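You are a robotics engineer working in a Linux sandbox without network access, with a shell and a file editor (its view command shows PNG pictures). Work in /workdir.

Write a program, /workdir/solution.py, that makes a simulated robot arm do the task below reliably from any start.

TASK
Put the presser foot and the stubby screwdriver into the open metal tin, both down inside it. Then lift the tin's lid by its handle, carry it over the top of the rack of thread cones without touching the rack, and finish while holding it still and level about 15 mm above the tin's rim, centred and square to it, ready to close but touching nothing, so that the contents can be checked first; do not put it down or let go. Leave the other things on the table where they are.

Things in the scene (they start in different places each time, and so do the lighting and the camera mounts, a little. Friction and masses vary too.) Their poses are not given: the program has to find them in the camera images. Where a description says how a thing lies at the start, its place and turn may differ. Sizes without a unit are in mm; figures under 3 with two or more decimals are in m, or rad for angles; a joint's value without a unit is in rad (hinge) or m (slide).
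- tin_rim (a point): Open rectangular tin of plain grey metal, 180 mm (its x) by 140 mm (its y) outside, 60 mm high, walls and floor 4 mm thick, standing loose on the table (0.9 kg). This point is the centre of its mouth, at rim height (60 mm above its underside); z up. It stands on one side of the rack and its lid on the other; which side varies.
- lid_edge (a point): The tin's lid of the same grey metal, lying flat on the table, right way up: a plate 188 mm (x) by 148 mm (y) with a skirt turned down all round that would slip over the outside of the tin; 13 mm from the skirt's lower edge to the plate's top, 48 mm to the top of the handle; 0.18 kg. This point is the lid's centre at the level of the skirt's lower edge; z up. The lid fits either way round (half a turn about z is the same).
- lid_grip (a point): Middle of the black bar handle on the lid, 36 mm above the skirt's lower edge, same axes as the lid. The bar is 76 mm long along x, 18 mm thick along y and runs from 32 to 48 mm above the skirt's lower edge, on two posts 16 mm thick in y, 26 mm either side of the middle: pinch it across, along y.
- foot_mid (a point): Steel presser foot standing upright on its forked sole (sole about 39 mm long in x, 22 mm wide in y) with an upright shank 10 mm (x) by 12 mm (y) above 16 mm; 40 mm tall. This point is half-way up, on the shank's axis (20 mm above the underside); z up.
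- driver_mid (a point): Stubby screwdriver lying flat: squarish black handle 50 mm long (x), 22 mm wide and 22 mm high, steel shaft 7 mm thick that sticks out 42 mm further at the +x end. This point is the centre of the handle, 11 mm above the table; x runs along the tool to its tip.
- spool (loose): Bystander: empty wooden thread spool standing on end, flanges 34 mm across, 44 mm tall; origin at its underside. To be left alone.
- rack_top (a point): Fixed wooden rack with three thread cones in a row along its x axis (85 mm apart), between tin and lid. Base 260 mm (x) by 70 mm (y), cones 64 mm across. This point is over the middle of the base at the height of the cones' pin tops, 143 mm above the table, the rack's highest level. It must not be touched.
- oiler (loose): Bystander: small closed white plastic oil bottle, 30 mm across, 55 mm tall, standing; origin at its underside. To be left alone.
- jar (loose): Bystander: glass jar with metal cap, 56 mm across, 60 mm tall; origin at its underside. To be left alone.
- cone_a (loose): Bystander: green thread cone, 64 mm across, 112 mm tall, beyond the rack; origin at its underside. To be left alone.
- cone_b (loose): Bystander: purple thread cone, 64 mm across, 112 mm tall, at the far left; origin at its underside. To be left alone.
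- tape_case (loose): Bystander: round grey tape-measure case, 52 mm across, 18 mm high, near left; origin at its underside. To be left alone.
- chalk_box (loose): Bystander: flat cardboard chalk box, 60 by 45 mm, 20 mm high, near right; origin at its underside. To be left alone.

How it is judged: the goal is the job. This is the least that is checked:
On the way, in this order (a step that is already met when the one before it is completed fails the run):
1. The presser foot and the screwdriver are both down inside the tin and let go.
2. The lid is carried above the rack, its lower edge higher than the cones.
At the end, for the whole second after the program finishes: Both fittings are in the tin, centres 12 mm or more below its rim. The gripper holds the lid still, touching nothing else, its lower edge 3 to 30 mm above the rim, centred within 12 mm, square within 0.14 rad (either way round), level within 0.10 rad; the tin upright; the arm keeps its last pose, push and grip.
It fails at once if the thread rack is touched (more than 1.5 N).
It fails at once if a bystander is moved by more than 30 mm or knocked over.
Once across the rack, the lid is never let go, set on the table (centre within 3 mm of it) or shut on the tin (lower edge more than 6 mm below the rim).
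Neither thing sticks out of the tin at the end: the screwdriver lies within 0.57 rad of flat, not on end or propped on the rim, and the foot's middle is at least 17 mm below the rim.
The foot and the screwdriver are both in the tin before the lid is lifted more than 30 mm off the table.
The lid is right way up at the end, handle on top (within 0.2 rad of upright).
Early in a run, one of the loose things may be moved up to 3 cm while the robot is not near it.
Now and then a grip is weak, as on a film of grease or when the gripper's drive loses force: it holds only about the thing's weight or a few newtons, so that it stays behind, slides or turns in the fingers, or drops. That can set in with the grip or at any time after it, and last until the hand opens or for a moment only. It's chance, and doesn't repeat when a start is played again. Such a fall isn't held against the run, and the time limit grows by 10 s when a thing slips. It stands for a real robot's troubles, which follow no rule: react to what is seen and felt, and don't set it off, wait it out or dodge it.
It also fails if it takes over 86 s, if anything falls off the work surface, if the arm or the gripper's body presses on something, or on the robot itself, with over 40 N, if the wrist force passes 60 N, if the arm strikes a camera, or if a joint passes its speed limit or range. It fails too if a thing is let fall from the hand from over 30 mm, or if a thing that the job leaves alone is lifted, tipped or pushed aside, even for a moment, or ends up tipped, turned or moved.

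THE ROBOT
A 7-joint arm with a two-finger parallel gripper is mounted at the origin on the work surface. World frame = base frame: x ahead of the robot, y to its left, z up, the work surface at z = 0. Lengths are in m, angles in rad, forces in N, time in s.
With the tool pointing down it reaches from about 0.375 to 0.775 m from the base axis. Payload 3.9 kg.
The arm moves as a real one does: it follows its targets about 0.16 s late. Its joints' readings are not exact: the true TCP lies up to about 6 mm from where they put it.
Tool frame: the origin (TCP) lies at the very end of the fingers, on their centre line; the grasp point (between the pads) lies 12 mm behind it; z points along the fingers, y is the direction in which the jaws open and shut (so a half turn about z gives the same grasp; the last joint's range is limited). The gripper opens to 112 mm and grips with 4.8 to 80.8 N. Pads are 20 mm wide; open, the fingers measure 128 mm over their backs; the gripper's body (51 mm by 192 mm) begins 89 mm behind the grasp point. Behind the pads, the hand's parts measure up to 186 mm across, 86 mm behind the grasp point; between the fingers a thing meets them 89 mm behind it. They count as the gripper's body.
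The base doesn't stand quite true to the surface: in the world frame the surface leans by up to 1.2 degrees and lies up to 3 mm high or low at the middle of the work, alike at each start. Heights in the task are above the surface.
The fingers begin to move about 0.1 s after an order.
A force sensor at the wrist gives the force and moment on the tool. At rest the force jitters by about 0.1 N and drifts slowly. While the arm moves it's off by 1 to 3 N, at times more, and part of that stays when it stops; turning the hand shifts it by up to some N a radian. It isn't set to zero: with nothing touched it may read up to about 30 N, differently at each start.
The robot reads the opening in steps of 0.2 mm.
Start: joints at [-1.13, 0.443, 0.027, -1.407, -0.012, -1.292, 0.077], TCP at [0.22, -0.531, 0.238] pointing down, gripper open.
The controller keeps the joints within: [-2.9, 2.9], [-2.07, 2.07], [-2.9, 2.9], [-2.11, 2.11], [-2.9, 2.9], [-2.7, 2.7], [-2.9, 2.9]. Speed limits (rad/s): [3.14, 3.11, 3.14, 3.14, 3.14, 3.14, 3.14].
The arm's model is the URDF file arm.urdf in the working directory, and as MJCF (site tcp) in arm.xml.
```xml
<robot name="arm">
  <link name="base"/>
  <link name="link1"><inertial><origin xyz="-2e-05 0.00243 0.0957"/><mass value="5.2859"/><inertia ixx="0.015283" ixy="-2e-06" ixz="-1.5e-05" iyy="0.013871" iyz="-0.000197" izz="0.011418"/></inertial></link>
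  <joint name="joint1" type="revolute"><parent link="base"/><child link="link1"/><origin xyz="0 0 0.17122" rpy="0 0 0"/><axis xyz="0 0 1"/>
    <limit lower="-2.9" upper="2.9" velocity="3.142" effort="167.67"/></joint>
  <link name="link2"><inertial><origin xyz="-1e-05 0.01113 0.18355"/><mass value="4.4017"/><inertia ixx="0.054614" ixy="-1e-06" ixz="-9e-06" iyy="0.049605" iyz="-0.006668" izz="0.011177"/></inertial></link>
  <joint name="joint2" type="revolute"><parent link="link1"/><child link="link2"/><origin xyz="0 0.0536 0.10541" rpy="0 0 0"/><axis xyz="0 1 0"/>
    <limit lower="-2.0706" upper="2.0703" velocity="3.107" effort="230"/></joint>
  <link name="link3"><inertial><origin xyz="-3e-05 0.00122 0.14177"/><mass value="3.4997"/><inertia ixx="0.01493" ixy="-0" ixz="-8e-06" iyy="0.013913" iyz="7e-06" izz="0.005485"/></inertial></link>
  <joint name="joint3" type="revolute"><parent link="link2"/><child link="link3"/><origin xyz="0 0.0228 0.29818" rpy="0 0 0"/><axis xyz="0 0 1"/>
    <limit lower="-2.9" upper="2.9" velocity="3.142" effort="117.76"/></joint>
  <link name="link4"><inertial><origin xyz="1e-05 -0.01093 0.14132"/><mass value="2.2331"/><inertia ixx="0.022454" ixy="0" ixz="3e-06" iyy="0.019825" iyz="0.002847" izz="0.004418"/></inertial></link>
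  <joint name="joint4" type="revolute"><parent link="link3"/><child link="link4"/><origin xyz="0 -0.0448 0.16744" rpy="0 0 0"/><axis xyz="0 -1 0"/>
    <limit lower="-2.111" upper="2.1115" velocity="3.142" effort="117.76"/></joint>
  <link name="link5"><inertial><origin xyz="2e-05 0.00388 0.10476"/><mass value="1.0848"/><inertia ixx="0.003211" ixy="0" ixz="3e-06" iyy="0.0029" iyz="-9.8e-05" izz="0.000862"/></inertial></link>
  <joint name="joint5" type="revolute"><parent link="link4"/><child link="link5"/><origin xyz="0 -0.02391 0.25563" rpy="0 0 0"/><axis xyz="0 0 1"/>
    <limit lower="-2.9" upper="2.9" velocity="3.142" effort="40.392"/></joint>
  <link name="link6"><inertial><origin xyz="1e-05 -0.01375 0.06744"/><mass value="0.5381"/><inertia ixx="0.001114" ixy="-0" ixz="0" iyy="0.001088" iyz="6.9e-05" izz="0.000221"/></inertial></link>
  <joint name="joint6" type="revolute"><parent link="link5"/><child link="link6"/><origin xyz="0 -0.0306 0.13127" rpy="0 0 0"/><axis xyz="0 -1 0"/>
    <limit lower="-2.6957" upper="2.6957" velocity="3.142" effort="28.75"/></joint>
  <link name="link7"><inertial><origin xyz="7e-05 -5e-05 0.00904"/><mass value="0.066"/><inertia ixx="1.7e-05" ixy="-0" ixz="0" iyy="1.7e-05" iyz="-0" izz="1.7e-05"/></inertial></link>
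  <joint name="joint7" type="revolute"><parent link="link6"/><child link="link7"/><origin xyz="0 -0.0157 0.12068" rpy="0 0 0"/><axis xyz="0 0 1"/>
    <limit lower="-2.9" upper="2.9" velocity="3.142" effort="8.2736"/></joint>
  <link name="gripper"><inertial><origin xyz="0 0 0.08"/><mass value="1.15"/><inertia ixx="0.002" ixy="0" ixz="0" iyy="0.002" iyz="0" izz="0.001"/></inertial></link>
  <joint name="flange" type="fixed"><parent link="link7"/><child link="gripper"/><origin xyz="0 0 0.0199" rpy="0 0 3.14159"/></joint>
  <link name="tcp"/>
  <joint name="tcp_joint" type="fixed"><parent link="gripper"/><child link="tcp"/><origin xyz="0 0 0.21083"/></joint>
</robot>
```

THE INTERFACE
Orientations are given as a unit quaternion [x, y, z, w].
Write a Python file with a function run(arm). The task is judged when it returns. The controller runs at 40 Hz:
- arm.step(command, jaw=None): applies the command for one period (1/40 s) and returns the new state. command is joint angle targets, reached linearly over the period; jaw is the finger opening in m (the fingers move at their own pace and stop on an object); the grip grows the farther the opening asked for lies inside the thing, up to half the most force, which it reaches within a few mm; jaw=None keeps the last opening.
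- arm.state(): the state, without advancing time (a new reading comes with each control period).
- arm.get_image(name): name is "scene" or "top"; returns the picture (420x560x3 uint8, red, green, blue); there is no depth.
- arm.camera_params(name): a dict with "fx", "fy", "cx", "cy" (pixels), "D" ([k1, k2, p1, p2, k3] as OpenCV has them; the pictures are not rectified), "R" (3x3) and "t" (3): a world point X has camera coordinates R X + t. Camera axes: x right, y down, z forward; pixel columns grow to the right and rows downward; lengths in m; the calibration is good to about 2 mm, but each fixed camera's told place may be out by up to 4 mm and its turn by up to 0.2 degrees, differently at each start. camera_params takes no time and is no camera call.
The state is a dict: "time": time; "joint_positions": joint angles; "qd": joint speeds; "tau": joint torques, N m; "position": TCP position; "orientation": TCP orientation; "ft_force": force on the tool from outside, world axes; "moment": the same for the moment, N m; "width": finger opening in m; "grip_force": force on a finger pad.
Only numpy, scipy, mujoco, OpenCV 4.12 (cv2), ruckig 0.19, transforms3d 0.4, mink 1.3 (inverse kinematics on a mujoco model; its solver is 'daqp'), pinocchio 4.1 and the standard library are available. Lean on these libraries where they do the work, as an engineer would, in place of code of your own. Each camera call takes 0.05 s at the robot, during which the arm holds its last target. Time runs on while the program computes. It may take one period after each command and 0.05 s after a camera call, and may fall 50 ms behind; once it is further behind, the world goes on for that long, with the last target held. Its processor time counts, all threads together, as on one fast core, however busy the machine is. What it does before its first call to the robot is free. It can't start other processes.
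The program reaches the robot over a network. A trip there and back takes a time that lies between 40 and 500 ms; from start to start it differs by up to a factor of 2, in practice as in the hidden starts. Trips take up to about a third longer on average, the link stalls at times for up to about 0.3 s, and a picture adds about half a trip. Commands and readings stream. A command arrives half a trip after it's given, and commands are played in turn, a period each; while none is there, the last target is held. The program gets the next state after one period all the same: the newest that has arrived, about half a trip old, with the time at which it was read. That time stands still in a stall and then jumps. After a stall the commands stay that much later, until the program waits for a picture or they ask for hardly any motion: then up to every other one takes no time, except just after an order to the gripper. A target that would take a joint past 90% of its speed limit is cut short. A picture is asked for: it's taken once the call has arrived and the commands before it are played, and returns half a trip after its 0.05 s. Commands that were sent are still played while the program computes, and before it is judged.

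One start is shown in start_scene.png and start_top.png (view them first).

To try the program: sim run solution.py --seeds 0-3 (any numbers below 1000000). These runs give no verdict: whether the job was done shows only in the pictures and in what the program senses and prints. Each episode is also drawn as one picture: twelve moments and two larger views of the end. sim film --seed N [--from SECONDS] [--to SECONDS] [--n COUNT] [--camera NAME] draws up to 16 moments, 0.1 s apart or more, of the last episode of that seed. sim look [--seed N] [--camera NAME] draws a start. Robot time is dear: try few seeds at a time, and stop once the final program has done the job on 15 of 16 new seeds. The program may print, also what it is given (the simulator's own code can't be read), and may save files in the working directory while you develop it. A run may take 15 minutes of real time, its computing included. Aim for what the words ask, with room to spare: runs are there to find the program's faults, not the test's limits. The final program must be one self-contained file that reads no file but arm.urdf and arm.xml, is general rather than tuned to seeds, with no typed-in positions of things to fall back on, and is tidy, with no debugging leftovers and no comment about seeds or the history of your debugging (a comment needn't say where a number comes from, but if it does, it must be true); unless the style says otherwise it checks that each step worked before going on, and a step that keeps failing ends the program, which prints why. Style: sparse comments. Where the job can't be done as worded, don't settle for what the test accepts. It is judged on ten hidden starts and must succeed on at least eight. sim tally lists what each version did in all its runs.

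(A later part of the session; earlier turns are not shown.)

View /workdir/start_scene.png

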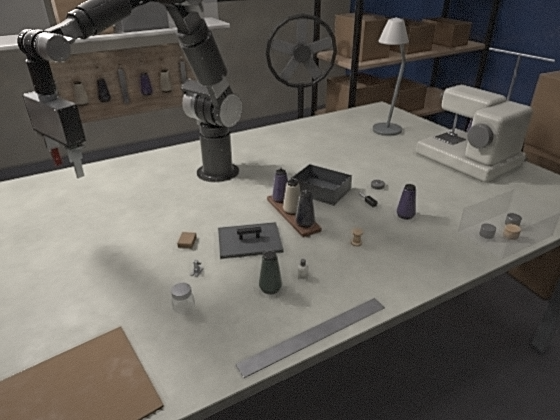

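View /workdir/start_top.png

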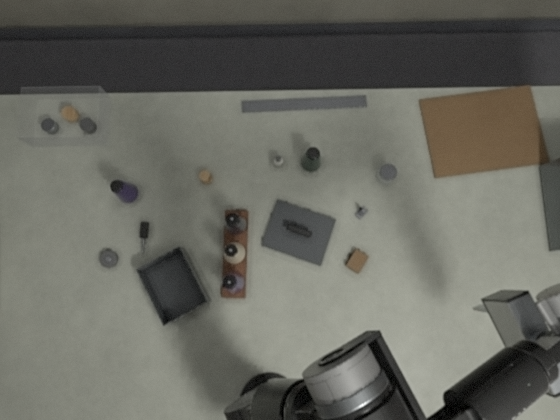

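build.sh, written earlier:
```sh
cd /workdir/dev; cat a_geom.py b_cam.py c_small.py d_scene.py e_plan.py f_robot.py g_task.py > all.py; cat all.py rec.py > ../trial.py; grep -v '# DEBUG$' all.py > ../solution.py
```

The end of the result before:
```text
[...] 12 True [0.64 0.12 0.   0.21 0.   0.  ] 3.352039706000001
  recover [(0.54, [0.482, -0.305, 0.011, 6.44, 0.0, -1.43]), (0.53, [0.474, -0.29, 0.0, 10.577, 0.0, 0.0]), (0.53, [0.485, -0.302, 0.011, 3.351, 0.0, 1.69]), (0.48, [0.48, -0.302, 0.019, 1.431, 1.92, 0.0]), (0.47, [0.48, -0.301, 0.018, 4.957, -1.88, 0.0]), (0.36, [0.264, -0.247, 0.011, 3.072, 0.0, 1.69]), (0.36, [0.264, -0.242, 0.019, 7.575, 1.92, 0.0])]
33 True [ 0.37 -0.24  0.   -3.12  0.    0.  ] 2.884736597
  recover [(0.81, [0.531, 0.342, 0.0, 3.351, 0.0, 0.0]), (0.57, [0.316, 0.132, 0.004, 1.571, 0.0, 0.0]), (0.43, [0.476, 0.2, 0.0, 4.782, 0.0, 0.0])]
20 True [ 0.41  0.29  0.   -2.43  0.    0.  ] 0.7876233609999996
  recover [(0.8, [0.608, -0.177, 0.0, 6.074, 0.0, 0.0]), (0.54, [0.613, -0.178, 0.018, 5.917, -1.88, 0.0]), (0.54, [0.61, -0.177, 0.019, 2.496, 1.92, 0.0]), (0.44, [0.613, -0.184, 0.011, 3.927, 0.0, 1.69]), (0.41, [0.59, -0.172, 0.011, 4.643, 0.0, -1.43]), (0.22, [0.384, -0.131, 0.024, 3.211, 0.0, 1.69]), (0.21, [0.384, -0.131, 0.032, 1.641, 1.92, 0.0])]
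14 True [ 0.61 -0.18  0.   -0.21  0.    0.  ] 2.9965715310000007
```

```bash
cd /workdir && wc solution.py && cat solution.py | head -520
```

```bash
cd /workdir && sim tally; cat dev/build.sh; cat dev/rec.py; cat dev/t_rec.py
```

```text
 1201  6829 57402 solution.py
"""Puts the presser foot and the screwdriver into the tin, then holds the lid just above it."""
from collections import namedtuple
from itertools import combinations, permutations, product

import cv2
import mink
import mujoco
import numpy as np
import ruckig
from scipy.optimize import least_squares
from scipy.spatial.transform import Rotation

cv2.setNumThreads(1)

# Everything is planned in the table's frame. A pose is (x, y, z, yaw, pitch, roll);
# the hand points straight down at zero pitch and roll.
# The table's frame in the arm's, calibrated by touching the surface with the fingers.
TABLE_R = Rotation.from_rotvec([-0.0008, 0.0066, 0]).as_matrix()
TABLE_T = np.array([0, 0, 0.008])
FLIP = np.diag([1.0, -1.0, -1.0])


class Failure(Exception):
    pass


def pose(x=0.0, y=0.0, z=0.0, yaw=0.0, pitch=0.0, roll=0.0):
    return np.array([x, y, z, yaw, pitch, roll], float)


def rotation(p):
    (ca, cb, cc), (sa, sb, sc) = np.cos(p[3:]), np.sin(p[3:])
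    return np.array([[ca * cb, ca * sb * sc - sa * cc, ca * sb * cc + sa * sc],
                     [sa * cb, sa * sb * sc + ca * cc, sa * sb * cc - ca * sc],
                     [-sb, cb * sc, cb * cc]])


def pose_of(position, R):
    return np.r_[position, np.arctan2(R[1, 0], R[0, 0]), -np.arcsin(R[2, 0]), np.arctan2(R[2, 1], R[2, 2])]


def place(points, p):
    return points @ rotation(p).T + p[:3]


def compose(a, b):
    return pose_of(place(b[:3], a), rotation(a) @ rotation(b))


def invert(p):
    return pose_of(-p[:3] @ rotation(p), rotation(p).T)


def distance(a, b):
    return np.linalg.norm(a[:2] - b[:2])


def at_height(p, z):
    return np.r_[p[:2], z, p[3:]]


def wrap(angle, period=2 * np.pi):
    return (angle + period / 2) % period - period / 2


def box(length, width, z0, z1, x=0.0, y=0.0):
    """Corners in m, from sizes in mm."""
    return np.array(list(product((x - length / 2, x + length / 2), (y - width / 2, y + width / 2), (z0, z1)))) / 1000


def drum(d0, d1, z0, z1, x=0.0):
    """Corners in m of an upright truncated cone, from diameters and heights in mm."""
    return np.array([[x + d / 2 * np.cos(a), d / 2 * np.sin(a), z]
                     for a in np.arange(16) * np.pi / 8 for d, z in ((d0, z0), (d1, z1))]) / 1000


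# The things as convex solids, with the origin on the underside.
CONE = [drum(64, 64, 0, 14), drum(64, 36, 14, 112)]
SOLIDS = {
    'tin': [box(180, 140, 0, 4)] + [corners for side in (-1, 1) for corners in (
        box(4, 140, 0, 60, side * 88), box(180, 4, 0, 60, 0, side * 68))],
    'lid': [box(188, 148, 0, 13), box(76, 18, 13, 48)],
    'rack': [box(260, 70, 0, 16)] + [corners for x in (-85, 0, 85) for corners in (
        drum(64, 64, 16, 34, x), drum(64, 36, 34, 134, x), drum(8, 8, 134, 143, x))],
    'cone_a': CONE,
    'cone_b': CONE,
    'driver': [box(52, 22, 0, 22), box(42, 7, 7.5, 14.5, 46)],
    'foot': [box(39, 22, 0, 8, 1), box(12, 12, 8, 40), box(7, 10, 30, 37, 0, 11)],
    'chalk_box': [box(60, 45, 0, 20)],
    'spool': [drum(34, 34, 0, 44)],
    'tape_case': [drum(52, 52, 0, 18)],
    'jar': [drum(56, 56, 0, 60)],
    'oiler': [drum(30, 30, 0, 38), drum(14, 14, 38, 55)],
}
# How the small things look, painted part by part: contrast to the table in the top and scene pictures, brownness.
Part = namedtuple('Part', 'corners contrast brown', defaults=(0.0,))
CONE_LOOK = [Part(drum(50, 64, 0, 14), (0.55, 0.6)), Part(drum(64, 34, 14, 112), (0.55, 0.6)),
             Part(drum(32, 32, 112, 112), (0.7, 0.55))]
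LOOKS = {
    'cone_a': CONE_LOOK,
    'cone_b': CONE_LOOK,
    'driver': [Part(box(42, 6, 8, 14, 46), (0.34, 0.32)), Part(box(48, 20, 0, 20), (0.64, 0.66))],
    'foot': [Part(box(39, 22, 0, 2, 1), (0.32, 0.54)), Part(box(15, 10, 4, 16), (0.5, 0.44)),
             Part(box(8, 9, 16, 40), (0.18, 0.36)), Part(box(4, 8, 31, 35, 0, 10), (0.84, 0.76))],
    'chalk_box': [Part(box(60, 45, 0, 20), (0.3, 0.3), 0.45)],
    'spool': [Part(drum(32, 32, 0, 3), (0.2, 0.2), 0.35), Part(drum(20, 20, 4, 40), (0.35, 0.35), 0.4),
              Part(drum(32, 32, 41, 44), (0.1, 0.1), 0.35)],
    'tape_case': [Part(drum(52, 52, 0, 18), (0.45, 0.5)), Part(drum(16, 16, 18, 19), (0.25, 0.25))],
    'jar': [Part(drum(54, 54, 0, 27), (0.24, 0.16)), Part(drum(47, 47, 2, 27), (0.08, 0.0)),
            Part(drum(48, 48, 44, 59), (0.32, 0.36)), Part(drum(45, 45, 59, 59), (0.24, 0.4))],
    'oiler': [Part(drum(30, 30, 0, 28), (0.24, 0.24)), Part(drum(30, 30, 28, 29), (0.04, 0.18)),
              Part(drum(13, 13, 39, 52), (0.5, 0.66))],
}
# Seen from the top on the tin's dark metal, steel is lighter than its ground: negative contrast.
LOOKS_ON_METAL = {
    'driver': [Part(box(42, 6, 8, 14, 46), (-0.55,)), Part(box(48, 20, 0, 20), (0.15,))],
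    'foot': [Part(box(39, 22, 0, 2, 1), (-0.35,)), Part(box(12, 11, 4, 40), (-0.5,))],
}
# Outlines that show as dark-to-light edges, for the top and the scene camera.
OUTLINES = {
    'tin': (box(174, 134, 60, 60), np.vstack([box(180, 140, 0, 0), box(176, 136, 60, 60)])),
    'lid': (box(188, 148, 0, 13),) * 2,
    'rack': (box(260, 70, 0, 16),) * 2,
    'hand': (box(50, 191, 108, 210),) * 2,
}
# Capsules that cover the arm in the pictures: link, two ends in its frame, radius.
ARM_CAPSULES = [
    ('link1', (0, 0, -0.15), (0, 0, 0.1), 0.09), ('link1', (0, -0.08, 0.105), (0, 0.08, 0.105), 0.08),
    ('link2', (0, 0.02, 0), (0, 0.02, 0.3), 0.07), ('link3', (0, 0, 0), (0, 0, 0.167), 0.06),
    ('link4', (0, -0.01, 0), (0, 0.085, 0), 0.072), ('link4', (0, -0.01, 0.06), (0, 0.1, 0.06), 0.03),
    ('link4', (0, -0.024, 0), (0, -0.024, 0.24), 0.05),
    ('link5', (0, -0.01, 0), (0, -0.01, 0.13), 0.045), ('link6', (0, -0.005, 0), (0, 0.06, 0), 0.042),
    ('link6', (0, -0.016, 0), (0, -0.016, 0.115), 0.032),
]


def hand_boxes(opening):
    """The fingers and the body, in the hand's frame."""
    gap = opening * 500
    return [box(20, 8, 0, 52, 0, side * (gap + 4)) for side in (-1, 1)] + [
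        box(34, 12, 52, 98, 0, side * (gap + 6)) for side in (-1, 1)] + [box(51, 192, 98, 211)]


class Camera:
    def __init__(self, params):
        self.told_R = params['R'] @ TABLE_R
        self.told_t = params['R'] @ TABLE_T + params['t']
        self.focal = np.array([params['fx'], params['fy']])
        self.centre = np.array([params['cx'], params['cy']])
        self.k1 = params['D'][0]
        self.oblique = int(self.told_R[2, 2] > -0.9)
        self.correct(np.zeros(6))

    def correct(self, error):
        """Applies a mounting error: a shift and a turn in the camera's axes."""
        turn = cv2.Rodrigues(error[3:])[0]
        self.error, self.R, self.t = error.copy(), turn @ self.told_R, turn @ self.told_t + error[:3]
        self.eye = -self.t @ self.R

    def project(self, points):
        p = points @ self.R.T + self.t
        n = p[..., :2] / p[..., 2:]
        return n * (1 + self.k1 * (n * n).sum(-1, keepdims=True)) * self.focal + self.centre

    def ground(self, pixel, z):
        ray = np.r_[(pixel - self.centre) / self.focal, 1] @ self.R
        return self.eye + ray * (z - self.eye[2]) / ray[2]


def fill(canvas, pixels, value=1):
    hull = cv2.convexHull(np.round(pixels * 16).astype(np.int32))
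    cv2.fillConvexPoly(canvas, hull, value, cv2.LINE_8, 4)


def sample(image, pixels):
    return cv2.remap(image, pixels.astype(np.float32), None, cv2.INTER_LINEAR)


def lookup(mask, pixels):
    """Mask values at the pixels; true outside the picture."""
    return cv2.remap(mask, pixels[None].astype(np.float32), None, cv2.INTER_NEAREST, borderValue=1)[0] > 0


def grow(mask, pixels):
    return cv2.dilate(mask, cv2.getStructuringElement(cv2.MORPH_ELLIPSE, (2 * pixels + 1,) * 2))


def table_grid(step, z=0.0):
    x, y = np.meshgrid(np.arange(0.2, 0.86, step), np.arange(-0.6, 0.6, step), indexing='ij')
    return np.stack([x, y, np.full_like(x, z)], -1)


def arm_masks(camera, capsules, hand, opening):
    """Where the arm is in the picture, without and with the hand."""
    arm = np.zeros((420, 560), np.uint8)
    ring = drum(2000, 2000, 0, 0)[::2] @ camera.R
    for a, b, radius in capsules:
        fill(arm, camera.project(np.vstack([a + radius * ring, b + radius * ring])))
    robot = arm.copy()
    for corners in hand_boxes(opening):
        fill(robot, camera.project(place(corners, hand)))
    return arm, grow(robot, 2)


class View:
    """One picture, with colours relative to the table's."""

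    def __init__(self, camera, image, capsules, hand, opening):
        self.camera, self.hand = camera, hand
        self.arm, self.robot = arm_masks(camera, capsules, hand, opening)
        pixels = camera.project(table_grid(0.02)).reshape(-1, 2)
        pixels = pixels[~lookup(self.robot, pixels)]
        self.rgb = (image / np.median(sample(image, pixels[None])[0], 0)).astype(np.float32)
        self.dark = -2 * np.sqrt(np.clip(self.rgb.mean(2), 0.1, 1.1))

    def cover(self, things, margin=1):
        """Where the robot or one of the things is in the picture."""
        mask = np.zeros_like(self.robot)
        for name, p in things.items():
            for corners in SOLIDS[name]:
                fill(mask, self.camera.project(place(corners, p)))
        return grow(mask, margin) | self.robot


def without(things, *names):
    return {name: p for name, p in things.items() if name not in names}


# ---- Large boxes are found by their edges ----

Edges = namedtuple('Edges', 'camera points normals pixels weights')


def outline(camera, name, p, blocked):
    """Points along a box's unblocked silhouette, their pixels and the outward normals there."""
    corners = OUTLINES[name][camera.oblique]
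    uv = camera.project(place(corners, p))
    hull = cv2.convexHull(uv.astype(np.float32), returnPoints=False).ravel()
    points, normals = [], []
    for i, j in zip(hull, np.roll(hull, -1)):
        run = uv[j] - uv[i]
        length = np.hypot(*run)
        t = np.arange(2, length - 1.5, 1.5)[:, None] / length
        points.append(corners[i] + t * (corners[j] - corners[i]))
        normals.append(np.tile([run[1] / length, -run[0] / length], (len(t), 1)))
    points, normals = np.vstack(points), np.vstack(normals)
    pixels = camera.project(place(points, p))
    free = ~lookup(blocked, pixels)
    return points[free], pixels[free], normals[free]


def step_strength(view, pixels, normals):
    """How much darker the picture is just inside than just outside."""
    return sample(view.dark, pixels - 0.8 * normals) - sample(view.dark, pixels + 0.8 * normals)


def support(view, name, p, blocked):
    """Number of outline points that lie on an edge in the picture, and number of points in view."""
    _, pixels, normals = outline(view.camera, name, p, blocked)
    if not len(pixels):
        return np.zeros(2)
    return np.array([np.clip(step_strength(view, pixels[None], normals[None]) / 0.15, 0, 1).sum(), len(pixels)])


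def find_edges(view, name, p, blocked, reach):
    """The strongest edge within reach of each outline point, after the best shift of the whole outline."""
    points, pixels, normals = outline(view.camera, name, p, blocked)
    if len(points) < 8:
        return Edges(view.camera, points, normals, pixels, np.zeros(len(points)))
    if reach > 2:
        shifts = np.array(list(product(np.arange(-reach, reach + 0.1, 0.5), repeat=2)))
        steps = step_strength(view, pixels + shifts[:, None], normals)
        score = np.clip(steps / 0.25, 0, 1).mean(1) - 0.05 * (shifts ** 2).sum(1) / reach ** 2
        pixels = pixels + shifts[score.argmax()]
    offsets = np.arange(-2, 2.01, 0.2)
    steps = step_strength(view, pixels + offsets[:, None, None] * normals, normals)
    offset = offsets[steps.argmax(0)]
    weights = np.clip(steps.max(0) / 0.2, 0, 1) ** 2 * (abs(offset) < 1.9)
    return Edges(view.camera, points, normals, pixels + offset[:, None] * normals, weights)


def edge_errors(edges, p):
    """Weighted distances of the outline from its edges, flattened for outliers."""
    d = ((edges.camera.project(place(edges.points, p)) - edges.pixels) * edges.normals).sum(1)
    return 0.35 * edges.weights * np.sign(d) * np.sqrt(np.log1p(d * d))


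def fit_box(views, name, p, blocked, spread, reach=4):
    """Refines a pose; spread is how far it may plausibly be out, in its own frame."""
    free = np.flatnonzero(spread)
    scale = np.eye(6)[free] * spread
    x = np.zeros(len(free))
    for r in (reach, 2, 2):
        seen = [find_edges(v, name, compose(p, x @ scale), b, r) for v, b in zip(views, blocked)]

        def errors(x):
            q = compose(p, x @ scale)
            return np.concatenate([x] + [edge_errors(e, q) for e in seen])

        x = least_squares(errors, x, max_nfev=8).x
    return compose(p, x @ scale)


def find_rectangles(view, feature, corners, count, around=None):
    """The best places for a box on the table, by where a ring of its size has more of the feature inside."""
    grid = table_grid(0.005, corners[:, 2].max())
    flat = sample(feature, view.camera.project(grid))
    hidden = sample(view.robot, view.camera.project(grid)) > 0
    flat[hidden] = np.median(flat)
    a, b = np.mgrid[-32:33, -32:33] * 0.005
    yaws = np.radians(np.arange(0, 180, 5))
    scores = []
    for c, s in zip(np.cos(yaws), np.sin(yaws)):
        d = np.maximum(abs(a * c + b * s) - corners[:, 0].max(), abs(b * c - a * s) - corners[:, 1].max())
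        ring = -d * np.exp(-(d / 0.012) ** 2)
        ring /= np.where(ring > 0, ring[ring > 0].sum(), -ring[ring < 0].sum())
        scores.append(cv2.filter2D(flat, -1, ring.astype(np.float32)))
    best, turn = np.max(scores, 0), yaws[np.argmax(scores, 0)]
    if around is not None:
        best[np.linalg.norm(grid[..., :2] - around[:2], axis=-1) > 0.25] = -np.inf
    found = []
    for _ in range(count):
        i = np.unravel_index(best.argmax(), best.shape)
        found.append(pose(*grid[i][:2], 0, turn[i]))
        best[np.linalg.norm(grid - grid[i], axis=-1) < 0.12] = -np.inf
    return found


# ---- Small things are found by matching drawings of them ----

def soften(image, sigma):
    return cv2.GaussianBlur(image, (0, 0), sigma, borderType=cv2.BORDER_CONSTANT)


class Contrast:
    """How the pixels outside a mask stand out from the surface around them, soft shadows filtered out.

    Given an earlier picture, only what has also changed since then counts.
    """

    def __init__(self, view, mask, earlier=None, on_metal=False):
        self.camera, self.looks = view.camera, LOOKS_ON_METAL if on_metal else LOOKS
        free = (mask == 0).astype(np.float32)
        rgb, clear = (cv2.resize(a, None, fx=0.5, fy=0.5, interpolation=cv2.INTER_AREA) for a in (view.rgb, free))
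        clear = (clear[..., None] > 0.9).astype(np.float32)
        spread = soften(np.dstack([rgb * clear, clear]), 7) + 1e-6
        filled = np.where(clear, rgb, spread[..., :3] / spread[..., 3:])
        surface = cv2.medianBlur(np.clip(filled * 170 + 0.5, 8, 255).astype(np.uint8), 11 if on_metal else 21)
        red, green, blue = cv2.split(view.rgb / cv2.resize(surface.astype(np.float32) / 170, free.shape[::-1]))
        grey = (red + green + blue) / 3
        change = 1.0 if earlier is None else 1 - view.rgb.mean(2) / (earlier + 1e-3)
        if on_metal:
            contrast, brown = np.clip(1 - grey, np.clip(change, -0.55, 0), np.clip(change, 0, 0.2)), 0 * grey
        else:
            contrast = np.minimum(np.maximum(1 - grey, np.minimum(1.4 * (grey - 1), 0.45)), 1.5 * abs(change))
            brown = (red - blue) / (grey + 0.2)
        share = 0.9 / (soften(free, 3) + 1e-3)
        self.layers = [(layer - share * soften(layer * free, 3)) * free for layer in (contrast, brown)]
        self.layers += [free, self.layers[0] ** 2 + self.layers[1] ** 2]

    def compare(self, name, p, offsets):
        """For the shape moved by each offset: overlap with the picture, their total energy, share in view."""
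        parts = self.looks[name]
        outlines = [self.camera.project(place(part.corners, p)) for part in parts]
        low = np.floor(np.vstack(outlines).min(0)).astype(int) - 4
        size = np.ceil(np.vstack(outlines).max(0)).astype(int) + 5 - low
        fine = np.zeros((size[1] * 4, size[0] * 4, 2), np.float32)
        for part, pixels in zip(parts, outlines):
            fill(fine, (pixels - low) * 4 + 1.5, (part.contrast[self.camera.oblique], part.brown))
        drawing = soften(cv2.resize(fine, size, interpolation=cv2.INTER_AREA), 0.6 if self.camera.oblique else 0.9)
        window = grow((abs(drawing[..., 0]) > 0.04).astype(np.float32), 3)
        drawing = (drawing - 0.9 * soften(drawing, 3)) * window[..., None]
        energy = (drawing ** 2).sum(2)

        moves = self.camera.project(p[:3] + offsets) - self.camera.project(p[:3])
        pad = np.abs(moves).max((0, 1)).astype(int) + 3
        crop, middle = size + 2 * pad, low + (size - 1) / 2
        grey, brown, drawn, seen = (
            cv2.matchTemplate(cv2.getRectSubPix(layer, crop, middle), kernel, cv2.TM_CCORR) if kernel.any() else 0
            for layer, kernel in zip(self.layers, (*cv2.split(drawing), energy, window)))
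        whole = energy.sum()
        maps = np.dstack([2 * (grey + brown), seen + drawn + 0.05 * whole, drawn / whole])
        return cv2.remap(maps, (moves + pad).astype(np.float32), None, cv2.INTER_CUBIC)


Match = namedtuple('Match', 'score pose in_view')


def match(contrasts, name, guesses, radius, room=None):
    """The best match of a thing within a radius of any of the guessed poses, where there is room for it."""
    steps = np.linspace(-radius, radius, 41 if radius > 0.02 else 17)
    offsets = np.dstack(np.meshgrid(steps, steps, [0.0]))
    best = Match(-1.0, guesses[0], 0.0)
    for guess in guesses:
        overlap, energy, in_view = np.moveaxis([c.compare(name, guess, offsets) for c in contrasts], -1, 0)
        trust = in_view * np.array([1 + c.camera.oblique * (name == 'foot') for c in contrasts])[:, None, None]
        score = (overlap / energy * trust).sum(0) / (0.8 * trust.sum(0) + 0.2 * (len(contrasts) + (name == 'foot')))
        if room:
            score *= room(guess[:3] + offsets, name)
        i = np.unravel_index(score.argmax(), score.shape)
        if score[i] > best.score:
            best = Match(score[i], guess + pose(*offsets[i]), in_view[:, i[0], i[1]].max())
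    return best


HALF_WIDTH = {name: solids[0][:, 1].max() for name, solids in SOLIDS.items()}
ROUGH_TURNS = {'driver': np.radians([0, 45, 90, 135]), 'foot': np.radians([0, 60, 120]), 'chalk_box': np.radians([0, 90])}
TILES = [pose(x, y) for x in np.arange(0.3, 0.85, 0.16) for y in np.arange(-0.48, 0.5, 0.16)]


def turned(p, turns):
    return [p + pose(yaw=turn) for turn in turns]


def room_among(things, crowded=1.0):
    """A function that rates places for a thing: 0 where it does not fit, `crowded` beside another, 1 in the open."""
    grid = table_grid(0.002)
    reach = np.linalg.norm(grid, axis=-1)
    free = np.pad(((reach > 0.3) & (reach < 0.92))[1:-1, 1:-1], 1).astype(np.uint8)

    def cells(points):
        return (points - grid[0, 0])[..., 1::-1] / 0.002

    for name, p in things.items():
        for corners in SOLIDS[name]:
            fill(free, cells(place(corners, p)), 0)
    gaps = cv2.distanceTransform(free, cv2.DIST_L2, 3) * 0.002
    return lambda points, name: np.interp(sample(gaps, cells(points)) - HALF_WIDTH[name],
                                          [-0.008, -0.004, 0.025], [0, crowded, 1])


def sharpen(contrasts, name, p, room=None):
    """Refines a rough match."""
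    if name not in ROUGH_TURNS:
        return match(contrasts, name, [p], 0.012, room)
    rough = sorted((match(contrasts, name, [q], 0.012, room) for q in turned(p, np.radians(np.arange(0, 360, 20)))),
                   key=lambda m: -m.score)
    return max((match(contrasts, name, turned(m.pose, np.radians([-8, -4, 0, 4, 8])), 0.005, room) for m in rough[:3]),
               key=lambda m: m.score)


def search(contrasts, name, room, count, starts=TILES, turns=None):
    """The best matches of a thing in different places, each within 80 mm of one of the starts."""
    turns = ROUGH_TURNS.get(name, [0]) if turns is None else turns
    rough = [match(contrasts, name, turned(start, turns), 0.08, room) for start in starts]
    found = []
    for m in sorted(rough, key=lambda m: -m.score):
        if len(found) < count and all(distance(m.pose, other.pose) > 0.04 for other in found):
            found.append(sharpen(contrasts, name, m.pose, room))
    return sorted(found, key=lambda m: -m.score)


# ---- What is where ----

CAMERA_SPREAD = np.r_[[0.0025] * 3, [0.002] * 3]
ON_TABLE = pose(0.02, 0.02, yaw=0.15)
FITTINGS = ('driver', 'foot')
CONES = ('cone_a', 'cone_b')
LOW_BYSTANDERS = ('chalk_box', 'spool', 'tape_case', 'oiler', 'jar')
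# The ways a fitting can come to rest.
RESTS = {
    'driver': [pose()],
    'foot': [pose(), pose(z=0.011, roll=1.69), pose(z=0.011, roll=-1.43),
             pose(z=0.019, pitch=1.92), pose(z=0.018, pitch=-1.88)],
}
TIN_FLOOR, TIN_RIM, LID_PLATE, RACK_TOP = 0.004, 0.06, 0.013, 0.143
LID_BAR = pose(z=0.04)
METAL_AREAS = {'tin': box(164, 124, 60, 60), 'lid': box(180, 140, 13, 13)}


def underside(name, p):
    """The height of what a thing lies on."""
    rest = min(RESTS.get(name, [pose()]), key=lambda rest: np.linalg.norm(rest[4:] - p[4:]))
    return round(p[2] - rest[2], 4)


def handle_evidence(view, p):
    """How much darker the place of the lid's handle is than the plate around it."""
    bar = place(np.array([[x, 0, 0.048] for x in np.linspace(-0.03, 0.03, 7)]), p)
    plate = place(box(120, 100, 13, 13), p)
    on_bar, on_plate = (np.median(sample(view.dark, view.camera.project(points)[None])) for points in (bar, plate))
    return 2 * (on_bar - on_plate)


def agreement(views, name, p, blocked):
    """The share of a box's visible outline that lies on edges, over the views."""
    on_edge, in_view = np.sum([support(v, name, p, b) for v, b in zip(views, blocked)], 0)
    return on_edge / (in_view + 10)


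class Scene:
    """The poses of the things, kept up to date from pairs of views (top, scene)."""

    def __init__(self, cameras):
        self.cameras = cameras
        self.things = {}
        self.hand_sightings = []
        self.first = self.first_areas = None

    def survey(self, views):
        top, things = views[0], self.things
        robot = [v.robot for v in views]
        fits = {}
        for i, guess in enumerate(find_rectangles(top, top.dark, SOLIDS['lid'][0], 3)):
            for name in ('tin', 'lid'):
                p = fit_box(views[:1], name, guess, robot, ON_TABLE)
                q = fit_box(views[1:], name, p, robot[1:], ON_TABLE, 6)
                score = agreement(views[:1], name, p, robot) + agreement(views[1:], name, q, robot[1:])
                fits[name, i] = score + (name == 'lid') * handle_evidence(top, p), p
        i, j = max(permutations(range(3), 2), key=lambda ij: fits['tin', ij[0]][0] + fits['lid', ij[1]][0])
        things['tin'], things['lid'] = fits['tin', i][1], fits['lid', j][1]

        brown = np.clip((top.rgb[..., 0] - top.rgb[..., 2]) / (top.rgb.sum(2) + 0.1), 0, 0.25)
        between = (things['tin'] + things['lid']) / 2
        guess, = find_rectangles(top, brown, SOLIDS['rack'][0], 1, between)
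        things['rack'] = fit_box(views[:1], 'rack', guess, robot, ON_TABLE)
        self.align(views, ['tin', 'lid', 'rack'], 5)
        for name in things:
            if agreement(views, name, things[name], robot) < 0.4:
                raise Failure(f'cannot find the {name}')
```

```text
versions 1-1: 4 runs
version 2, cap.py: 32 runs, on seeds 0-31; peak wrist force 0 N, highest fall 0 mm, largest shift of a thing to be left alone 0 mm
version 3, p7.py: 1 runs, on seeds 7; peak wrist force 40 N, highest fall 0 mm, largest shift of a thing to be left alone 0 mm
version 4, p0.py: 1 runs, on seeds 0; peak wrist force 53 N, highest fall 0 mm, largest shift of a thing to be left alone 0 mm
version 5, p1.py: 3 runs, on seeds 1-3; peak wrist force 12 N, highest fall 0 mm, largest shift of a thing to be left alone 0 mm
version 6, cap.py: 32 runs, on seeds 32-63; peak wrist force 0 N, highest fall 0 mm, largest shift of a thing to be left alone 0 mm
version 7, trial.py: 2 runs, on seeds 0-1; peak wrist force 4 N, highest fall 0 mm, largest shift of a thing to be left alone 0 mm
version 8, trial.py: 4 runs, on seeds 21-24; peak wrist force 43 N, highest fall 2 mm, largest shift of a thing to be left alone 0 mm
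version 9, trial.py: 4 runs, on seeds 14,21,23,31; peak wrist force 4 N, highest fall 1 mm, largest shift of a thing to be left alone 0 mm
version 10, inj_foot.py: 2 runs, on seeds 8,12; peak wrist force 4 N, highest fall 0 mm, largest shift of a thing to be left alone 0 mm
version 11, inj_lidhigh.py: 2 runs, on seeds 4,9; peak wrist force 30 N, highest fall 110 mm, largest shift of a thing to be left alone 0 mm
version 12, inj_driver.py: 1 runs, on seeds 20; peak wrist force 3 N, highest fall 96 mm, largest shift of a thing to be left alone 7 mm
version 13, inj_foot.py: 3 runs, on seeds 8,12,33; peak wrist force 39 N, highest fall 143 mm, largest shift of a thing to be left alone 3 mm
The program as it stands hasn't run.
cd /workdir/dev; cat a_geom.py b_cam.py c_small.py d_scene.py e_plan.py f_robot.py g_task.py > all.py; cat all.py rec.py > ../trial.py; grep -v '# DEBUG$' all.py > ../solution.py


_run = run
def run(arm):
    import pickle
    L = dict(steps=[], shots=[])
    class Rec:
        def state(s): return arm.state()
        def camera_params(s, n): L[n] = arm.camera_params(n); return L[n]
        def step(s, q, jaw=None):
            if 'inject' in globals(): jaw = inject(jaw, L['steps'][-1][2] if L['steps'] else None)
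            st = arm.step(q, jaw); L['steps'].append((np.array(q), jaw, st)); return st
        def get_image(s, n):
            im = arm.get_image(n); L['shots'].append((n, im, len(L['steps']))); return im
    L['calls'] = []
    def hook(n):
        f = getattr(Scene, n)
        def g(self, views, *a):
            L['calls'].append((n, len(L['shots']) // 2 - 1, {k: v.copy() for k, v in self.things.items()}, [c.error.copy() for c in self.cameras], a))
            return f(self, views, *a)
        setattr(Scene, n, g)
    for n in ('follow', 'recover', 'recover_lid', 'held_lid', 'notice_moves'): hook(n)
    try: _run(Rec())
    finally:
        f = '/workdir/data/tmp_%d.pkl' % int(np.sum(L['shots'][0][1])); pickle.dump(L, open(f, 'wb')); print('FILE', f)
from lib import *
g=load('all');globals().update(g);T=[];F=[]
for sd in eval(sys.argv[1]):
  for n,S,V,a in list(replay(g,sd,('recover',)))[:1]:
    last=S.things[a[0]];t=time.process_time();ok=S.recover(V,*a);print(sd,ok,last.round(2),time.process_time()-t)
    F.append(np.hstack([draw(g,v,{a[0]:S.things[a[0]]},2)[200:680,120:980] for v in V]))
cv2.imwrite('/tmp/g.png',np.vstack(F))
```

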